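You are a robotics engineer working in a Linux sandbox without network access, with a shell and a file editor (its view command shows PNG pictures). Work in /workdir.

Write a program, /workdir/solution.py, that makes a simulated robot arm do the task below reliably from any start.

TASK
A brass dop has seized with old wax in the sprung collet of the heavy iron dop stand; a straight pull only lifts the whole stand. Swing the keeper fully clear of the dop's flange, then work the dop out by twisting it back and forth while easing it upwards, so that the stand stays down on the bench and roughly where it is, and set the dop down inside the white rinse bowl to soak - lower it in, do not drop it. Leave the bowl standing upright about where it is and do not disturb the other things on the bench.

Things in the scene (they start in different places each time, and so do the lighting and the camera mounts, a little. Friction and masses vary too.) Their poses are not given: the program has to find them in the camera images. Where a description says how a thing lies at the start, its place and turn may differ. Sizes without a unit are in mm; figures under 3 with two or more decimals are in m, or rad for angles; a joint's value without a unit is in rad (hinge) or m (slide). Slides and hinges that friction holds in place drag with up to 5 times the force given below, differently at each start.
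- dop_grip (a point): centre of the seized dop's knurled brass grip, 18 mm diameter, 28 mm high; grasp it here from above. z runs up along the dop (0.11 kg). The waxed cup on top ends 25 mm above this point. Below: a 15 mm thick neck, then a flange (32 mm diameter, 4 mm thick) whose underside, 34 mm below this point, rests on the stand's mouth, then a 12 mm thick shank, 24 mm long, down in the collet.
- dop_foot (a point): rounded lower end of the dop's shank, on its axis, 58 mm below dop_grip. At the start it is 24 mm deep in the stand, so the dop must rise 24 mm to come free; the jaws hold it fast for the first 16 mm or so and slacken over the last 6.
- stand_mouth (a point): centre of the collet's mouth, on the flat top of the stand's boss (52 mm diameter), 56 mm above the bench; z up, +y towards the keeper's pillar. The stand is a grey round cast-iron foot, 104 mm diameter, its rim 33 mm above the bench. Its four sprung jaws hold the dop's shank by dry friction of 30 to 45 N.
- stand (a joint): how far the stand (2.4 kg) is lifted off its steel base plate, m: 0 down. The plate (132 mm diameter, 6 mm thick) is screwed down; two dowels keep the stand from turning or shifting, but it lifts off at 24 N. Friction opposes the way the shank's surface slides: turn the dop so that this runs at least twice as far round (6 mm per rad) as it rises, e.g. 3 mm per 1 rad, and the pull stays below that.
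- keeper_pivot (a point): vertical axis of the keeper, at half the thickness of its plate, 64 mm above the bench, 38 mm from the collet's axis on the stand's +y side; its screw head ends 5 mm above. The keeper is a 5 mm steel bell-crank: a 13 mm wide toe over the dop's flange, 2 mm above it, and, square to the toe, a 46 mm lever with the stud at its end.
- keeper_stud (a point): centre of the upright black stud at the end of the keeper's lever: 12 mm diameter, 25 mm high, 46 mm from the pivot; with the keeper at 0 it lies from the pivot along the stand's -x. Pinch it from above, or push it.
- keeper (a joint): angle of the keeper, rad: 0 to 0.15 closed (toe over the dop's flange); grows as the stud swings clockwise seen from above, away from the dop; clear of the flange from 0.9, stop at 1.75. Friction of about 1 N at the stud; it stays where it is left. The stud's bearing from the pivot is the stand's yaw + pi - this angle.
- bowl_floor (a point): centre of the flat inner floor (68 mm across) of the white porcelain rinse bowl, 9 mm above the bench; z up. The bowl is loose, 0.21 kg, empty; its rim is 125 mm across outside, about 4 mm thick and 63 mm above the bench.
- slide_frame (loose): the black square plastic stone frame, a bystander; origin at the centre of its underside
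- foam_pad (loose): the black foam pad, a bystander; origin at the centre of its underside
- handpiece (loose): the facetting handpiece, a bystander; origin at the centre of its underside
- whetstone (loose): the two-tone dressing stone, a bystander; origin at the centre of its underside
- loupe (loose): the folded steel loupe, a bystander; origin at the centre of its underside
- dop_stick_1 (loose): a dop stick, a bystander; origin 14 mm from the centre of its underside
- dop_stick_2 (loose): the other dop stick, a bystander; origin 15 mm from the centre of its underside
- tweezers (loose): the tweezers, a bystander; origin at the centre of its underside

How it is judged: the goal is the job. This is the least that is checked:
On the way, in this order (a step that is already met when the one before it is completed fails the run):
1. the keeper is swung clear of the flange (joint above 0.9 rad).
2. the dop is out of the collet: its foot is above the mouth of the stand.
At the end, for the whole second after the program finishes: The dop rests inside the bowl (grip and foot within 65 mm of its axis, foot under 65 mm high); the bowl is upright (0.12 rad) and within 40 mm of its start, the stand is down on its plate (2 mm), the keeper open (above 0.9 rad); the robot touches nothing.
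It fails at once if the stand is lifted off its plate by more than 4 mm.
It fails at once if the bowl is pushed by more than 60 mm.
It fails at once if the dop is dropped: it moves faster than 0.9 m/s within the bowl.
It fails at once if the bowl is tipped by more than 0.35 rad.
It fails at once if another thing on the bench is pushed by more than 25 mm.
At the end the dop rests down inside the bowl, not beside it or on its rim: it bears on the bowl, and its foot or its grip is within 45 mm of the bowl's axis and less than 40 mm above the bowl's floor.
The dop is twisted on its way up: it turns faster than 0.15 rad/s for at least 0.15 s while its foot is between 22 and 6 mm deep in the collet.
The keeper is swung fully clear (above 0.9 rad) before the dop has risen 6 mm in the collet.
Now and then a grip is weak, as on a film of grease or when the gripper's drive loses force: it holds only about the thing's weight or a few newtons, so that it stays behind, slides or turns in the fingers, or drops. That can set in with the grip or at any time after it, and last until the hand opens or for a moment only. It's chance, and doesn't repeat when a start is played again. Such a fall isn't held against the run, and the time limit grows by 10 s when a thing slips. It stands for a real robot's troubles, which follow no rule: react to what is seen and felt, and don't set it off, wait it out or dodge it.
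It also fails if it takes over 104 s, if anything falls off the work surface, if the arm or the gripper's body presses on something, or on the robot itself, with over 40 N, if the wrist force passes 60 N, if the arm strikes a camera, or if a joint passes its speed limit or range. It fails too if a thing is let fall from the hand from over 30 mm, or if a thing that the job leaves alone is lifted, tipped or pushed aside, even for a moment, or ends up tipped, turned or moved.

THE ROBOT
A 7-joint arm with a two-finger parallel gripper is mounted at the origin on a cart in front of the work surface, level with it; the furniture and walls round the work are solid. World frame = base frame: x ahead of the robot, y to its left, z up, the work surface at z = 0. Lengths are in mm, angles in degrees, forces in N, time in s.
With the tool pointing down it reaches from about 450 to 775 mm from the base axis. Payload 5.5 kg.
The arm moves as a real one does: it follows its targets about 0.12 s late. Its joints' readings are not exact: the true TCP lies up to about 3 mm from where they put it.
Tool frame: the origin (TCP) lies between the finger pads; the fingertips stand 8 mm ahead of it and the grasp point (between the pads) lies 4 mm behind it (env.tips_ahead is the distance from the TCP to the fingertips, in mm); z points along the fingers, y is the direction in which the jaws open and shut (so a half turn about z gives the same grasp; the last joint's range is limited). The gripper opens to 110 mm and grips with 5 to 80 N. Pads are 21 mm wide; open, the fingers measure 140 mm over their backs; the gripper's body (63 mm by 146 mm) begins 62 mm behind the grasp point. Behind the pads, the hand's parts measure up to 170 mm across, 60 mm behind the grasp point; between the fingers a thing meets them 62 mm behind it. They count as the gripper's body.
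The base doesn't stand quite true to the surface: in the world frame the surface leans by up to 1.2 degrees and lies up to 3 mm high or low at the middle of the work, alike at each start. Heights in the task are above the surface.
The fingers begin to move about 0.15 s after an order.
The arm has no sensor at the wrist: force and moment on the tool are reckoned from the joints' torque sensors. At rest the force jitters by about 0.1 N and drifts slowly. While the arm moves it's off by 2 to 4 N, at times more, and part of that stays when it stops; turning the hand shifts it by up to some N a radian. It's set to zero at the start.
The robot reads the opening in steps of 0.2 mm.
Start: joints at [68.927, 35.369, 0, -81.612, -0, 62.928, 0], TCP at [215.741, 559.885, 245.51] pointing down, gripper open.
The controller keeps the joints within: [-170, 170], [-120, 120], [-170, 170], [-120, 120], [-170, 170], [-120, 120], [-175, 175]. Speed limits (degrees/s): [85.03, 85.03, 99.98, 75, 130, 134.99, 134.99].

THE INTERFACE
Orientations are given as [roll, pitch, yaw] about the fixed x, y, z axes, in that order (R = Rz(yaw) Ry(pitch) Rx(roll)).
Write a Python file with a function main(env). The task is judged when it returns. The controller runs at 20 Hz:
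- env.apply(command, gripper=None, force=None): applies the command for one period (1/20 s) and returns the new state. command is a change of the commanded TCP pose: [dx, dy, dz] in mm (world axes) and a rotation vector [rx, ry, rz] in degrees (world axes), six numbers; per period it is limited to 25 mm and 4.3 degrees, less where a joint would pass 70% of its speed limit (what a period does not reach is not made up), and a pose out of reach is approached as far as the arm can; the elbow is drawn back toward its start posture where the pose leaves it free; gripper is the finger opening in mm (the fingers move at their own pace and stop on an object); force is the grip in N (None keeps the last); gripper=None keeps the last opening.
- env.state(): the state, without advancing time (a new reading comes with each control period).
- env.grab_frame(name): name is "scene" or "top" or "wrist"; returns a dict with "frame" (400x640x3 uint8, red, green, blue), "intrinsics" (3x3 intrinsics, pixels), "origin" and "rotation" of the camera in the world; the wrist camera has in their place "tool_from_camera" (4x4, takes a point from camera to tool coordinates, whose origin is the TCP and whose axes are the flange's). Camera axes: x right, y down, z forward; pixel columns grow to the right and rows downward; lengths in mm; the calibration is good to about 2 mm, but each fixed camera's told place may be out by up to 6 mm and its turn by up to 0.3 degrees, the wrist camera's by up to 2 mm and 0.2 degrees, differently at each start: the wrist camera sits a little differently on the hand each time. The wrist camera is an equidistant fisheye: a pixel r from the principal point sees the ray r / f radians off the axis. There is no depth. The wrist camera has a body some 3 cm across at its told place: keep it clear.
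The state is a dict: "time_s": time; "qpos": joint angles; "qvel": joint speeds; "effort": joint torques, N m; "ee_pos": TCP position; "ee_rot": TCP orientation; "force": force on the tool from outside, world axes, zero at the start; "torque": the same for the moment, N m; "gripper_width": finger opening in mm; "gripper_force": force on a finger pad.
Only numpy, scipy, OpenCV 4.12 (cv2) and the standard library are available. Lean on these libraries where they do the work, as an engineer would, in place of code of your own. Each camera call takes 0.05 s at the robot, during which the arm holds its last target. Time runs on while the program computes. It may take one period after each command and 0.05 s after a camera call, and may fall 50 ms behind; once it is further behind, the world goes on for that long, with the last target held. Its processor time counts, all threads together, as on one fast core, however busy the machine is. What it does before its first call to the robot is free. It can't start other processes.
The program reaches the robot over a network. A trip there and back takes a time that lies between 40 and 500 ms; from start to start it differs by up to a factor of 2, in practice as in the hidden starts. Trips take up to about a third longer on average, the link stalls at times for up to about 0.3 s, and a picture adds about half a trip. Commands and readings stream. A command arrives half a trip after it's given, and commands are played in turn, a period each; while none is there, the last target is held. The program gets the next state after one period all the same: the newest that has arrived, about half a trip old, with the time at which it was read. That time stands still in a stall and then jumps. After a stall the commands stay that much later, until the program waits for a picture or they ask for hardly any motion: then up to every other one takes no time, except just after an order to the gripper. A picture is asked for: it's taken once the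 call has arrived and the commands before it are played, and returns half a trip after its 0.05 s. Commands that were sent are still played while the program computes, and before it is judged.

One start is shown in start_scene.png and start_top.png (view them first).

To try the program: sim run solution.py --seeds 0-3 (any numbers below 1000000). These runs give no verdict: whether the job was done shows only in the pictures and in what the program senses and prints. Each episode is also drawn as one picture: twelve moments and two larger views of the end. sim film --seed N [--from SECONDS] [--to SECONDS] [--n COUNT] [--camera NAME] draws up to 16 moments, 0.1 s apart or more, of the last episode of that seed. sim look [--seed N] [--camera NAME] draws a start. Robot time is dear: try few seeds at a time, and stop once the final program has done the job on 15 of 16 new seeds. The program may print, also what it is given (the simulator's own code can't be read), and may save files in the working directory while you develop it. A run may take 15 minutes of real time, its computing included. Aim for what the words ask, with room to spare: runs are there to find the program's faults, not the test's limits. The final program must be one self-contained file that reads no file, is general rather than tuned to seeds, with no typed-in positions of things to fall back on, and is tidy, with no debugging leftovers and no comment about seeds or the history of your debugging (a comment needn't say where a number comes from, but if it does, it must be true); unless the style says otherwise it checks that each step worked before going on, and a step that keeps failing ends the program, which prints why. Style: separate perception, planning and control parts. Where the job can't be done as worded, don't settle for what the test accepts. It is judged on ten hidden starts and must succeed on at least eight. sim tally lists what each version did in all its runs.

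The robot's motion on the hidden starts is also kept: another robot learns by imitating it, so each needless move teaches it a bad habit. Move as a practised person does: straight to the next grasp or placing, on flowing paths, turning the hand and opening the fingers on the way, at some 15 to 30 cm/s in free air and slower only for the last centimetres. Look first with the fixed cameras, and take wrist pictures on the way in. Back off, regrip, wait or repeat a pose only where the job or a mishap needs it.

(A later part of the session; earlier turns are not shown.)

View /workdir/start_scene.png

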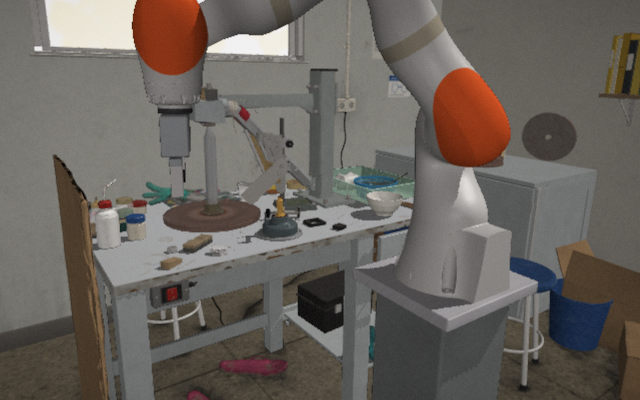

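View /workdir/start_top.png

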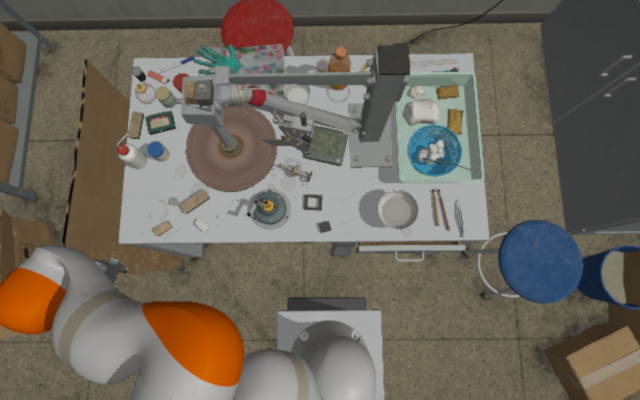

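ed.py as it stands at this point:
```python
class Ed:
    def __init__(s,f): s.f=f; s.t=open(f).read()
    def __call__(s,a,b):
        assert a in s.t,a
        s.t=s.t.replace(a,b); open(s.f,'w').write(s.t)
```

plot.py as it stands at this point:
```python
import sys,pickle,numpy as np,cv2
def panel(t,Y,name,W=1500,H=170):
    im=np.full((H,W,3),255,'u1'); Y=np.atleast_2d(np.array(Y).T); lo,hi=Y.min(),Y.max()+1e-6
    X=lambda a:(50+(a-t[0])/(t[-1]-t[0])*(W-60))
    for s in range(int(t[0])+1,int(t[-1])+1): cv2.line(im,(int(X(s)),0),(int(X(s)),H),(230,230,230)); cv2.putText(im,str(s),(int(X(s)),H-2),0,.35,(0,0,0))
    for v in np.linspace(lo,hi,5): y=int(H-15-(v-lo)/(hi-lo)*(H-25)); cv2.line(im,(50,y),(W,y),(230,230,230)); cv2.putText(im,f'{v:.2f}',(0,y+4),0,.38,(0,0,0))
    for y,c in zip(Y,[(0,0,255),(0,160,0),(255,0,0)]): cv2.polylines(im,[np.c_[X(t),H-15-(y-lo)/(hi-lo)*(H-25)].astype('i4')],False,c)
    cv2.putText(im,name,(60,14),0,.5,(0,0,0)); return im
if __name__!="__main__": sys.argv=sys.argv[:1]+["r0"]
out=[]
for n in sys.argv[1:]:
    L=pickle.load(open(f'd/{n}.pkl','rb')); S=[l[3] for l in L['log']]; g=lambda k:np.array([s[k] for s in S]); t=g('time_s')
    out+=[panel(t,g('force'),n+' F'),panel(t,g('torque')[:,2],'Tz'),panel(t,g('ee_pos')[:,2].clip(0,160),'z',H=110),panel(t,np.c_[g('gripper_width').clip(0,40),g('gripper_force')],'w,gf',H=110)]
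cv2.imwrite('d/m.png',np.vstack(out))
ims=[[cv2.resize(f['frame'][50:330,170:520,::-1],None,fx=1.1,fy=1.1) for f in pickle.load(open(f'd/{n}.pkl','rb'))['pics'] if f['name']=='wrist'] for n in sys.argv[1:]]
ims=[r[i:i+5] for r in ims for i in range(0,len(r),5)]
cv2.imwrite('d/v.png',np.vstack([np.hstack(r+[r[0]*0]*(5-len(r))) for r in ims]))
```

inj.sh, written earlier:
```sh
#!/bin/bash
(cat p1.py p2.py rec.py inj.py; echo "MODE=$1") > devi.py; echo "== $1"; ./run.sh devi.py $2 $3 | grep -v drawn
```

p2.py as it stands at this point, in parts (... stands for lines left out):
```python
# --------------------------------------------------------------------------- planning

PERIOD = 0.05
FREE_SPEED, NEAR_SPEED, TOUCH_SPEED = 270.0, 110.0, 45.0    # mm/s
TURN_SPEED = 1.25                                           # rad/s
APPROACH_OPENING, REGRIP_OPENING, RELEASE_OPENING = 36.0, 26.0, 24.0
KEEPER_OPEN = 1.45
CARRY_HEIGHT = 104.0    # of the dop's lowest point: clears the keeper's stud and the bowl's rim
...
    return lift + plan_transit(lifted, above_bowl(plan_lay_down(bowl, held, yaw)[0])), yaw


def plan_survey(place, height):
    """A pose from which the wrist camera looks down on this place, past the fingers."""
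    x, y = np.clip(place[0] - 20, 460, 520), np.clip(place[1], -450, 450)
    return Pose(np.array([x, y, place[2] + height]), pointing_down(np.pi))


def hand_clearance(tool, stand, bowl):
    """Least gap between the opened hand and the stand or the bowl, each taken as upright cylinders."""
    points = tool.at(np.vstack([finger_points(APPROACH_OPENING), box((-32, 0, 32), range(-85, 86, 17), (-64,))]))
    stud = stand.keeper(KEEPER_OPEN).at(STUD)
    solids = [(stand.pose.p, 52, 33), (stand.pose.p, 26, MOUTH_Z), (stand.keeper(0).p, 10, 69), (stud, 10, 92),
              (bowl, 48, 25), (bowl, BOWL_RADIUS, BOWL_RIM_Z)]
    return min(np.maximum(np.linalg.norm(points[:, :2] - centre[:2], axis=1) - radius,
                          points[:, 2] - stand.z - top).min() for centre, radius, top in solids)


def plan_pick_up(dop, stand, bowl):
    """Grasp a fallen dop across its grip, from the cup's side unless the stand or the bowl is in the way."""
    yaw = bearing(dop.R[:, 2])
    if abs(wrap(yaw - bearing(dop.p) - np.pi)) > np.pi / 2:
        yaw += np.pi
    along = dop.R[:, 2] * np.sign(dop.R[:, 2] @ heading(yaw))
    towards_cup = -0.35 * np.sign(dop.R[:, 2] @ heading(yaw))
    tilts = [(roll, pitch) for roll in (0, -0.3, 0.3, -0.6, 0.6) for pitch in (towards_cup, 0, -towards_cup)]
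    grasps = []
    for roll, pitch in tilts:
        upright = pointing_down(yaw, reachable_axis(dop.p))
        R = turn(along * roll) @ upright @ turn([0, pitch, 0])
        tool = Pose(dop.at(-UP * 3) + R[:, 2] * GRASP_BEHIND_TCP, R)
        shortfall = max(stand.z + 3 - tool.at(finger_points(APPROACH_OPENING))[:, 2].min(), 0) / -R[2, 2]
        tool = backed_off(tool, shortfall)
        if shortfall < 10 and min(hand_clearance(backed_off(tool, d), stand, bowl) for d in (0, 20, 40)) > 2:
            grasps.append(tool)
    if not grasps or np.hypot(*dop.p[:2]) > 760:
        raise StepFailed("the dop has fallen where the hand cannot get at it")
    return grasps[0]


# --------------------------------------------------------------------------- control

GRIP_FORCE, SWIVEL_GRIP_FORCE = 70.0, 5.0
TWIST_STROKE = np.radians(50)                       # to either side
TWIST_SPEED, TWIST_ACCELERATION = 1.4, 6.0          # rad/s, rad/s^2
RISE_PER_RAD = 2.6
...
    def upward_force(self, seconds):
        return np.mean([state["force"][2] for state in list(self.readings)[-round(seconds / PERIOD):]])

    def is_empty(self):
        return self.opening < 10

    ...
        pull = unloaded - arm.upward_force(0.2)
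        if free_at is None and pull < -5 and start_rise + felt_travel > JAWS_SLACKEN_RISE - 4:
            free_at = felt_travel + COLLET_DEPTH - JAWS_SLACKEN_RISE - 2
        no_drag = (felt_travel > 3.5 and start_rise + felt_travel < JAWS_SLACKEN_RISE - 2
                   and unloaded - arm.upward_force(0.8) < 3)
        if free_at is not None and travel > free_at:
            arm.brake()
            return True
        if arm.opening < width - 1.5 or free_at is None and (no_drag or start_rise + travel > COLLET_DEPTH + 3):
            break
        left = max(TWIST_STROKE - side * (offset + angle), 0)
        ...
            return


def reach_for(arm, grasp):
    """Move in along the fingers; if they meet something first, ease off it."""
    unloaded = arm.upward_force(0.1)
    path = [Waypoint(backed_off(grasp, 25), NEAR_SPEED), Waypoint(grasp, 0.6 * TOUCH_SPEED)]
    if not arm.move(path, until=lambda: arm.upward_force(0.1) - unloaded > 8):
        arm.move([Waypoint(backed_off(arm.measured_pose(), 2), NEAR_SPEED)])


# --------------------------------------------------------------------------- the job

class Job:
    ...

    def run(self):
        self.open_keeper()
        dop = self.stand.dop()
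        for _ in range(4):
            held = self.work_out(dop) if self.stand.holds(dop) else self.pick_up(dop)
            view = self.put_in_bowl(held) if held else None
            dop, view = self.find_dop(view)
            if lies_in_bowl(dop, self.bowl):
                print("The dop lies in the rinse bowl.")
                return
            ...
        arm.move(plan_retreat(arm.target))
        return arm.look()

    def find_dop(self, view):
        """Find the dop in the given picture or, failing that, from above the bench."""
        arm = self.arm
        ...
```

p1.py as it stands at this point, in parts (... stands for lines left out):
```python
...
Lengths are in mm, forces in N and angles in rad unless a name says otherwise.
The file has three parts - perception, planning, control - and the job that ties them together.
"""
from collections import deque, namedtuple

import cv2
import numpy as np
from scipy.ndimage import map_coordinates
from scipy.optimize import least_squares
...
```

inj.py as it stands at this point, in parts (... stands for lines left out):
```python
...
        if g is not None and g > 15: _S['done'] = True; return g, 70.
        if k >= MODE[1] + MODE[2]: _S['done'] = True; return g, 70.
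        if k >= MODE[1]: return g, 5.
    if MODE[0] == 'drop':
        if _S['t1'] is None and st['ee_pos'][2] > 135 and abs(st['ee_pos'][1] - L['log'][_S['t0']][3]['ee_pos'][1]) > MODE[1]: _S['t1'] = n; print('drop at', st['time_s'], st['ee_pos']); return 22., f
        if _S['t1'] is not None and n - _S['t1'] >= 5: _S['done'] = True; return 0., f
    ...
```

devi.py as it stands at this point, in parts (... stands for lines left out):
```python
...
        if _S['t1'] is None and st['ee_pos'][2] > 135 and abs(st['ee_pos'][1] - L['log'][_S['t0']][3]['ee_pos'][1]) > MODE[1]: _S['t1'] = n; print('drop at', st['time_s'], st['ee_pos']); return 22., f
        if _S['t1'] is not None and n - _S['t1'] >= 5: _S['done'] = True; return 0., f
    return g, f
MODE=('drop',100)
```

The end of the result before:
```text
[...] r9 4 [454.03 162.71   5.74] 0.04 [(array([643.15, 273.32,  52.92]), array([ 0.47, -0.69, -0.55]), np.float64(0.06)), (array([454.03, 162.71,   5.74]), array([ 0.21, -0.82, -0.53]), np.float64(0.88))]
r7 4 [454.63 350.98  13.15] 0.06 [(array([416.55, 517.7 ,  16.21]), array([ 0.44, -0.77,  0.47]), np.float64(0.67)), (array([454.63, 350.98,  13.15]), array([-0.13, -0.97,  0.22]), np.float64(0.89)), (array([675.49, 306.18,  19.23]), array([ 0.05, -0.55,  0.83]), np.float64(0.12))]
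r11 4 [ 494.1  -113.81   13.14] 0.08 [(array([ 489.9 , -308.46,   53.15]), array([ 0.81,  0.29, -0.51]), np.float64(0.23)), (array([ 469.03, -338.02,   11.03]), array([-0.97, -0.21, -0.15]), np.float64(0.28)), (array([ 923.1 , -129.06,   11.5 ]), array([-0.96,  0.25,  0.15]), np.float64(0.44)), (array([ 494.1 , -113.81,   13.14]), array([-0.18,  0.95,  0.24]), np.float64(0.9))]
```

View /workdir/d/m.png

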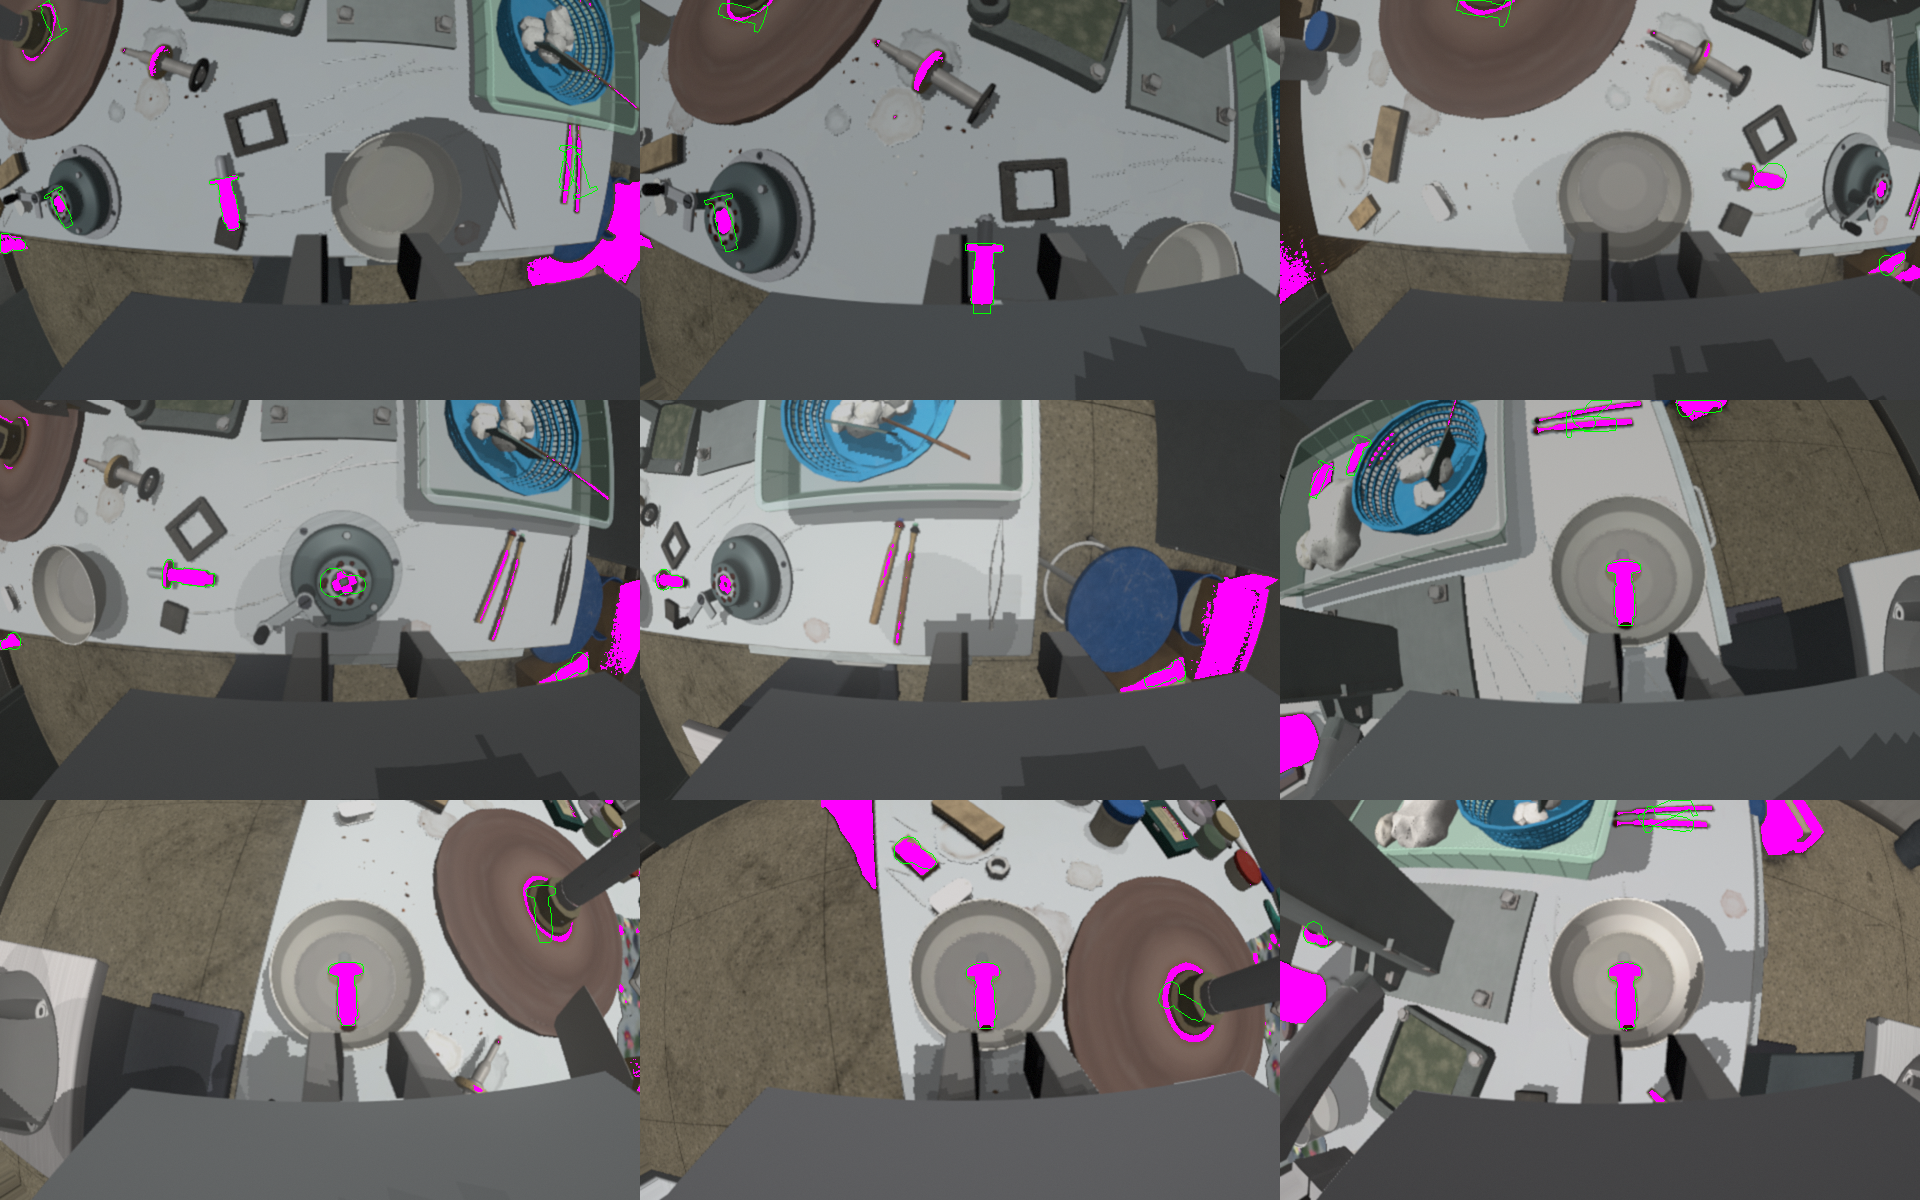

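```bash
cd /workdir; python3 - <<'E'
from ed import Ed
r=Ed('p1.py')
def between(a,b): return r.t[r.t.index(a):r.t.index(b)]
r(between("def find_loose_dop","    count, labels"),'''def was_bare_bench(top, place):
    """Whether the first picture shows the pale bench round this place and nothing brassy on it."""
    ticks = np.linspace(-1, 1, 7)
    patch = box(ticks, ticks, (0,))
    return ((top.sample(top.colourfulness, place + 30 * patch) < 0.18).mean() > 0.6
            and (top.sample(top.brass, place + 14 * patch) > 0.3).mean() < 0.2)


def clutter(views, points):
    """Share of these points near the bench that are dark in every picture; shadows move, things stay."""
    around = points.mean(axis=0) + cylinder(70, 0, 0)
    light = [view.sample(view.grey, points) / np.median(view.sample(view.grey, around)) for view in views]
    return np.mean(np.max(light, axis=0) < 0.7)


def find_loose_dop(view, bench_z, is_possible):
    """Search a wrist picture for the dop lying or leaning at any possible place; None if it is not there."""
    brass = ((view.brass > 0.5) & (view.hand_mask() == 0)).astype(np.uint8)
    brass = cv2.morphologyEx(brass, cv2.MORPH_CLOSE, np.ones((5, 5), np.uint8))
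''')
r("None, 0.6\n","None, 0.5\n")
r('''        area = stats[label, cv2.CC_STAT_AREA] * (np.linalg.norm(place - view.camera.p) / view.K[0, 0]) ** 2
        if not 300 < area < 3500 or np.linalg.norm(place - view.camera.p) > 700 or is_bystander(place):
''','''        distance = np.linalg.norm(place - view.camera.p)
        area = stats[label, cv2.CC_STAT_AREA] * (distance / view.K[0, 0]) ** 2
        if not (400 < area < 3500 and distance < 500 and is_possible(place)):
''')
r=Ed('p2.py')
r(between("def hand_clearance","# --------------------------------------------------------------------------- control"),'''def hand_clearance(tool, stand, bowl):
    """Least gap between the opened hand and the stand or the bowl, each taken as upright cylinders."""
    points = tool.at(np.vstack([finger_points(PICK_UP_OPENING), box((-32, 0, 32), range(-85, 86, 17), (-64,))]))
    stud = stand.keeper(KEEPER_OPEN).at(STUD)
    solids = [(stand.pose.p, 66, 6), (stand.pose.p, 52, 33), (stand.pose.p, 26, MOUTH_Z), (stand.keeper(0).p, 10, 69),
              (stud, 10, 92), (bowl, 48, 25), (bowl, BOWL_RADIUS, BOWL_RIM_Z)]
    return min(np.maximum(np.linalg.norm(points[:, :2] - centre[:2], axis=1) - radius,
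                          points[:, 2] - stand.z - top).min() for centre, radius, top in solids)


def plan_pick_up(dop, stand, bowl, clutter_at):
    """Grasp a fallen dop across its grip, by preference from the cup's side, with room for the fingers."""
    yaw = bearing(dop.R[:, 2])
    if abs(wrap(yaw - bearing(dop.p) - np.pi)) > np.pi / 2:
        yaw += np.pi
    upright = pointing_down(yaw, reachable_axis(dop.p))
    towards_cup = -0.35 * np.sign(dop.R[:, 2] @ heading(yaw))
    reach = PICK_UP_OPENING / 2 + 14
    tips = box(np.linspace(-12, 12, 5), np.r_[np.linspace(-reach, -14, 4), np.linspace(14, reach, 4)], (8,))
    best, best_cost = None, np.inf
    for roll, pitch, along, higher in product((0, -0.3, 0.3, -0.6, 0.6), (towards_cup, 0, -towards_cup), (-3, -11), (0, 5)):
        R = turn(dop.R[:, 2] * roll) @ upright @ turn([0, pitch, 0])
        tool = Pose(dop.at(UP * along) + R[:, 2] * GRASP_BEHIND_TCP, R)
        short = higher + max(stand.z + 3 - tool.at(tips)[:, 2].min(), 0) / -R[2, 2]
        tool = backed_off(tool, short)
        cost = abs(roll) + abs(pitch - towards_cup) + abs(along) / 40 + higher / 10
        if short < 9 and cost < best_cost and min(hand_clearance(backed_off(tool, d), stand, bowl) for d in (0, 20, 40)) > 2:
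            cost += 10 * clutter_at(tool.at(tips))
            if cost < best_cost:
                best, best_cost = tool, cost
    if best is None or np.hypot(*dop.p[:2]) > 760:
        raise StepFailed("the dop has fallen where the hand cannot get at it")
    return best


''')
r("APPROACH_OPENING, REGRIP_OPENING, RELEASE_OPENING = 36.0, 26.0, 24.0","APPROACH_OPENING, PICK_UP_OPENING, REGRIP_OPENING, RELEASE_OPENING = 36.0, 30.0, 24.0, 24.0")
r("FREE_SPEED, NEAR_SPEED, TOUCH_SPEED = 270.0, 110.0, 45.0    # mm/s\nTURN_SPEED = 1.25                                           # rad/s","FREE_SPEED, NEAR_SPEED, TOUCH_SPEED, CREEP_SPEED = 270.0, 110.0, 45.0, 6.0     # mm/s\nTURN_SPEED = 1.25       # rad/s")
r(between("def reach_for","# --------------------------------------------------------------------------- the job"),'''def reach_for(arm, grasp):
    """Move in along the fingers, feeling for things on the bench; if they meet one, ease off it."""
    arm.move([Waypoint(backed_off(grasp, 40), 1.5 * NEAR_SPEED), Waypoint(backed_off(grasp, 14), TOUCH_SPEED)])
    unloaded = arm.upward_force(0.1)
    if not arm.move([Waypoint(grasp, CREEP_SPEED)], until=lambda: arm.upward_force(PERIOD) - unloaded > 5):
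        arm.send(backed_off(arm.measured_pose(), 1.5))


''')
r(between("    def find_dop(self","def main"),'''    def may_lie_at(self, place):
        near = min(np.linalg.norm((place - centre)[:2]) for centre in (self.stand.pose.p, self.bowl))
        return near < 85 or was_bare_bench(self.top, place)

    def spot_dop(self, view):
        dop, overlap = find_dop_in_stand(view, self.stand, between_fingers=False)
        if overlap > 0.7 and self.stand.holds(dop):
            return dop
        return find_loose_dop(view, self.stand.z, self.may_lie_at)

    def find_dop(self, view):
        """Find the dop in the given picture or, failing that, from above the bench. Returns it and the picture."""
        arm = self.arm
        dop = self.spot_dop(view) if view else None
        lookouts = [np.r_[arm.target.p[:2], self.stand.z], self.stand.pose.p, self.bowl,
                    (self.stand.pose.p + self.bowl) / 2 + [100, 0, 0]]
        while dop is None:
            if not lookouts:
                raise StepFailed("the dop is nowhere to be seen")
            if arm.opening < APPROACH_OPENING - 2:
                arm.hold(0.25, APPROACH_OPENING)
            clear = arm.target.shifted(UP * max(self.stand.z + 150 - arm.target.p[2], 0))
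            arm.move([Waypoint(clear, 1.5 * NEAR_SPEED)] + plan_transit(clear, plan_survey(lookouts.pop(0))))
            view = arm.look()
            dop = self.spot_dop(view)
        return dop, view

    def pick_up(self, dop, first_view):
        """Pick up the fallen dop, after a second look on the way in. Returns its pose in the hand, or None."""
        arm, views = self.arm, [first_view]
        grasp = plan_pick_up(dop, self.stand, self.bowl, partial(clutter, views))
        arm.move(plan_transit(arm.target, backed_off(grasp, 125)), PICK_UP_OPENING)
        views.append(arm.look())
        dop = find_loose_dop(views[-1], self.stand.z, self.may_lie_at)
        if dop is None:
            return None
        from_both, overlap = fit_dop(views, [dop], [10, 10, 10, 0.2, 0.2])
        if overlap > 0.6:
            dop = from_both
        reach_for(arm, plan_pick_up(dop, self.stand, self.bowl, partial(clutter, views)))
        if not arm.grip():
            return None
        held = arm.target.inverse() @ dop
        return Pose(held.p * [1, 0, 1], turn([0, np.arctan2(held.R[0, 2], held.R[2, 2]), 0]))


''')
r("def plan_survey(place, height):","def plan_survey(place):"); r("place[2] + height","place[2] + 200")
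r("        dop = self.stand.dop()\n","        dop, view = self.stand.dop(), None\n")
r("self.pick_up(dop)","self.pick_up(dop, view)")
r('''            view = self.put_in_bowl(held) if held else None
            dop, view = self.find_dop(view)
''','''            dop, view = self.find_dop(self.put_in_bowl(held) if held else None)
''')
r('''    def is_empty''','''    def grip_has_failed(self):
        """Whether the pads have pressed far more weakly than ordered for the last half second."""
        return all(state["gripper_force"] < 0.2 * GRIP_FORCE for state in list(self.readings)[-10:])

    def is_empty''')
r("free_at is None and (no_drag or start_rise + travel > COLLET_DEPTH + 3):","free_at is None and (slipping or start_rise + travel > COLLET_DEPTH + 3):")
r('''        no_drag = (felt_travel > 3.5 and start_rise + felt_travel < JAWS_SLACKEN_RISE - 2
                   and unloaded - arm.upward_force(0.8) < 3)
''','''        no_drag = felt_travel > 3.5 and unloaded - arm.upward_force(0.8) < 3
        slipping = (start_rise + felt_travel < JAWS_SLACKEN_RISE - 1
                    and (no_drag or felt_travel > 1 and arm.grip_has_failed()))
''')
r=Ed('p1.py')
r("from collections import deque, namedtuple\n","from collections import deque, namedtuple\nfrom functools import partial\nfrom itertools import product\n")
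r=Ed('inj.py')
r("    if MODE[0] == 'drop':","""    if MODE[0] == 'open':
        if k >= MODE[1] + MODE[2]: _S['done'] = True; return 0., f
        if k >= MODE[1]: return 24., f
    if MODE[0] == 'drop':""")
E
./inj.sh "('drop',100)" 0,9 a; ./inj.sh "('open',6.3,.6)" 3 a;  ./inj.sh "('drop',200)" 8 a; python3 plot.py a0 a9 a3 a8
```

View /workdir/d/v.png

```text
== ('drop',100)
seed 0: ran (32.97 s, 0.33 s of it while the program computed)
  peaks (forces smoothed over 0.04 s; joint_speed as a share of its limit): {'wrist_N': 20.05, 'joint_speed': 0.55}
  printed:
    2.3 measure_stand [440.32 254.04  -2.74   0.33  -0.07 -15.51] 0.07 0.73
    6.2 measure_keeper [440.33 254.26  -2.3    0.29  -0.09 -15.17] 0.07 1.37 0.66
    8.3 twist_out False
    8.7 find_dop_in_stand P[440.1 253.7  88.3] z[-0.   -0.01  1.  ] 0.82
    The dop slipped in the fingers; gripping it again.
    16.3 twist_out True
    drop at 17.4417 [473.34342245 147.62416186 150.83687788]
    20.5 find_dop_in_stand P[440.2 253.9  91.9] z[-0.   -0.01  1.  ] 0.15
    20.5 find_loose_dop P[416.4   5.4   8.7] z[-0.57 -0.81 -0.1 ]
    The dop is not in the bowl; going for it again.
    20.5 plan_pick_up P[418.5   7.8  12.3] z[-0.12 -0.   -0.99]
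    22.0 find_loose_dop P[415.6   4.5   7.8] z[-0.6  -0.79 -0.12]
    22.0 plan_pick_up P[418.3   7.6  12.3] z[-0.12 -0.   -0.99]
    28.7 fit_bowl [ 448.94 -146.52   -4.08] 0.18
    29.7 fit_bowl [ 449.06 -145.78   -4.14] 0.19
    30.9 fit_bowl [ 450.5  -142.23   -4.14] 0.39
    Stopped: the bowl cannot be made out under the hand
seed 9: ran (37.19 s, 0.33 s of it while the program computed)
  peaks (forces smoothed over 0.04 s; joint_speed as a share of its limit): {'wrist_N': 16.36, 'joint_speed': 0.62}
  printed:
    4.0 measure_stand [ 463.03 -160.21   -0.4    -0.03   -0.02   22.14] 0.12 0.68
    8.0 measure_keeper [ 463.04 -160.01   -1.06   -0.     -0.03   22.58] 0.12 1.39 0.63
    16.3 twist_out True
    drop at 17.4417 [480.56108327 -54.67792541 153.51818873]
    21.0 find_dop_in_stand P[ 463.  -160.    90.8] z[-0. -0.  1.] 0.16
    21.0 find_loose_dop P[443.1  21.7  18.2] z[0.37 0.67 0.65]
    The dop is not in the bowl; going for it again.
    21.0 plan_pick_up P[439.7  15.4  14.2] z[-0.19 -0.3  -0.93]
    22.6 find_loose_dop P[441.6  12.8   9.8] z[-0.4  -0.91 -0.15]
    22.6 plan_pick_up P[442.4  14.2  14.2] z[ 0.11  0.31 -0.94]
    32.3 fit_bowl [449.32 175.51  -1.65] 0.83
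    32.3 find_dop_in_hand P[ 5.4  0.1 11. ] z[ 0.97  0.01 -0.23] 0.88
    35.8 find_dop_in_stand P[ 463.  -160.   130.9] z[-0.  0.  1.] 0.0
    35.8 find_loose_dop P[429.5 137.1  17. ] z[-0.44 -0.78  0.44]
    The dop lies in the rinse bowl.
2 run
== ('open',6.3,.6)
seed 3: stopped at 19.84 s: the arm or the gripper's body pressed on something with over 40 N (arm wrist2 on lap_machine_c0) (19.84 s, 0.43 s of it while the program computed)
  peaks (forces smoothed over 0.04 s; joint_speed as a share of its limit): {'wrist_N': 14.98, 'joint_speed': 0.58}
  printed:
    3.9 measure_stand [ 483.5  -145.     -0.94    0.05    0.05    5.89] 0.09 0.8
    7.9 measure_keeper [ 483.51 -144.5    -0.97   -0.01   -0.02    6.47] 0.08 1.4 0.69
    16.2 twist_out True
    17.7 find_dop_in_stand P[ 483.5 -144.4   88.8] z[0. 0. 1.] 0.28
    17.7 find_loose_dop P[ 582.9 -206.6   10.8] z[ 0.79  0.6  -0.12]
    The dop is not in the bowl; going for it again.
    17.7 plan_pick_up P[ 580.5 -208.4   10. ] z[ 0.  0. -1.]
    19.1 find_loose_dop P[ 582.6 -206.7    8.3] z[ 0.71  0.52 -0.48]
    19.1 plan_pick_up P[ 574.6 -211.9   13.7] z[-0.29 -0.19 -0.94]
1 run
== ('drop',200)
seed 8: ran (46.42 s, 0.36 s of it while the program computed)
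  peaks (forces smoothed over 0.04 s; joint_speed as a share of its limit): {'wrist_N': 37.63, 'joint_speed': 0.57}
  printed:
    2.1 measure_stand [445.34 298.15  -2.84   0.16   0.2   22.57] 0.04 0.78
    6.1 measure_keeper [445.36 298.54  -3.     0.06  -0.04  22.99] 0.03 1.39 0.55
    14.4 twist_out True
    drop at 15.9333 [502.39103097  96.8213617  150.06514881]
    19.1 find_dop_in_stand P[445.2 298.4  89.2] z[ 0. -0.  1.] 0.17
    19.1 find_loose_dop P[430.1 -13.8  11.7] z[-0.96  0.16  0.24]
    The dop is not in the bowl; going for it again.
    19.1 plan_pick_up P[440.  -15.5  11.3] z[ 0.27 -0.06 -0.96]
    21.5 find_loose_dop P[430.3 -16.   12.3] z[-0.97  0.2   0.16]
    21.5 plan_pick_up P[442.4 -17.9  11.4] z[ 0.27 -0.07 -0.96]
    28.1 find_dop_in_stand P[445.3 298.5  88.9] z[-0. -0.  1.] 0.16
    28.1 find_loose_dop P[424.6 -24.9  11.8] z[-0.95 -0.13  0.27]
    The dop is not in the bowl; going for it again.
    28.1 plan_pick_up P[434.5 -23.6  11.3] z[ 0.25  0.05 -0.97]
    30.4 find_loose_dop P[432.2 -24.5   9.1] z[-0.98 -0.17 -0.13]
    30.4 plan_pick_up P[433.7 -23.5  11.4] z[ 0.27  0.05 -0.96]
    35.4 find_dop_in_stand P[445.2 298.5  88.9] z[ 0. -0.  1.] 0.15
    35.4 find_loose_dop P[420.9 -25.8  12.2] z[-0.94  0.22  0.26]
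    The dop is not in the bowl; going for it again.
    35.4 plan_pick_up P[430.8 -28.1  11.2] z[ 0.24 -0.07 -0.97]
    37.6 find_loose_dop P[422.7 -25.6  12.7] z[-0.95  0.21  0.23]
    37.6 plan_pick_up P[434.4 -27.9  11.2] z[ 0.24 -0.07 -0.97]
    45.0 find_dop_in_stand P[445.3 298.5  88.1] z[-0. -0.  1.] 0.15
    45.0 find_loose_dop P[416.6 -26.5  14.2] z[-0.95 -0.04  0.32]
    The dop is not in the bowl; going for it again.
    Stopped: the dop keeps getting away
1 run
```

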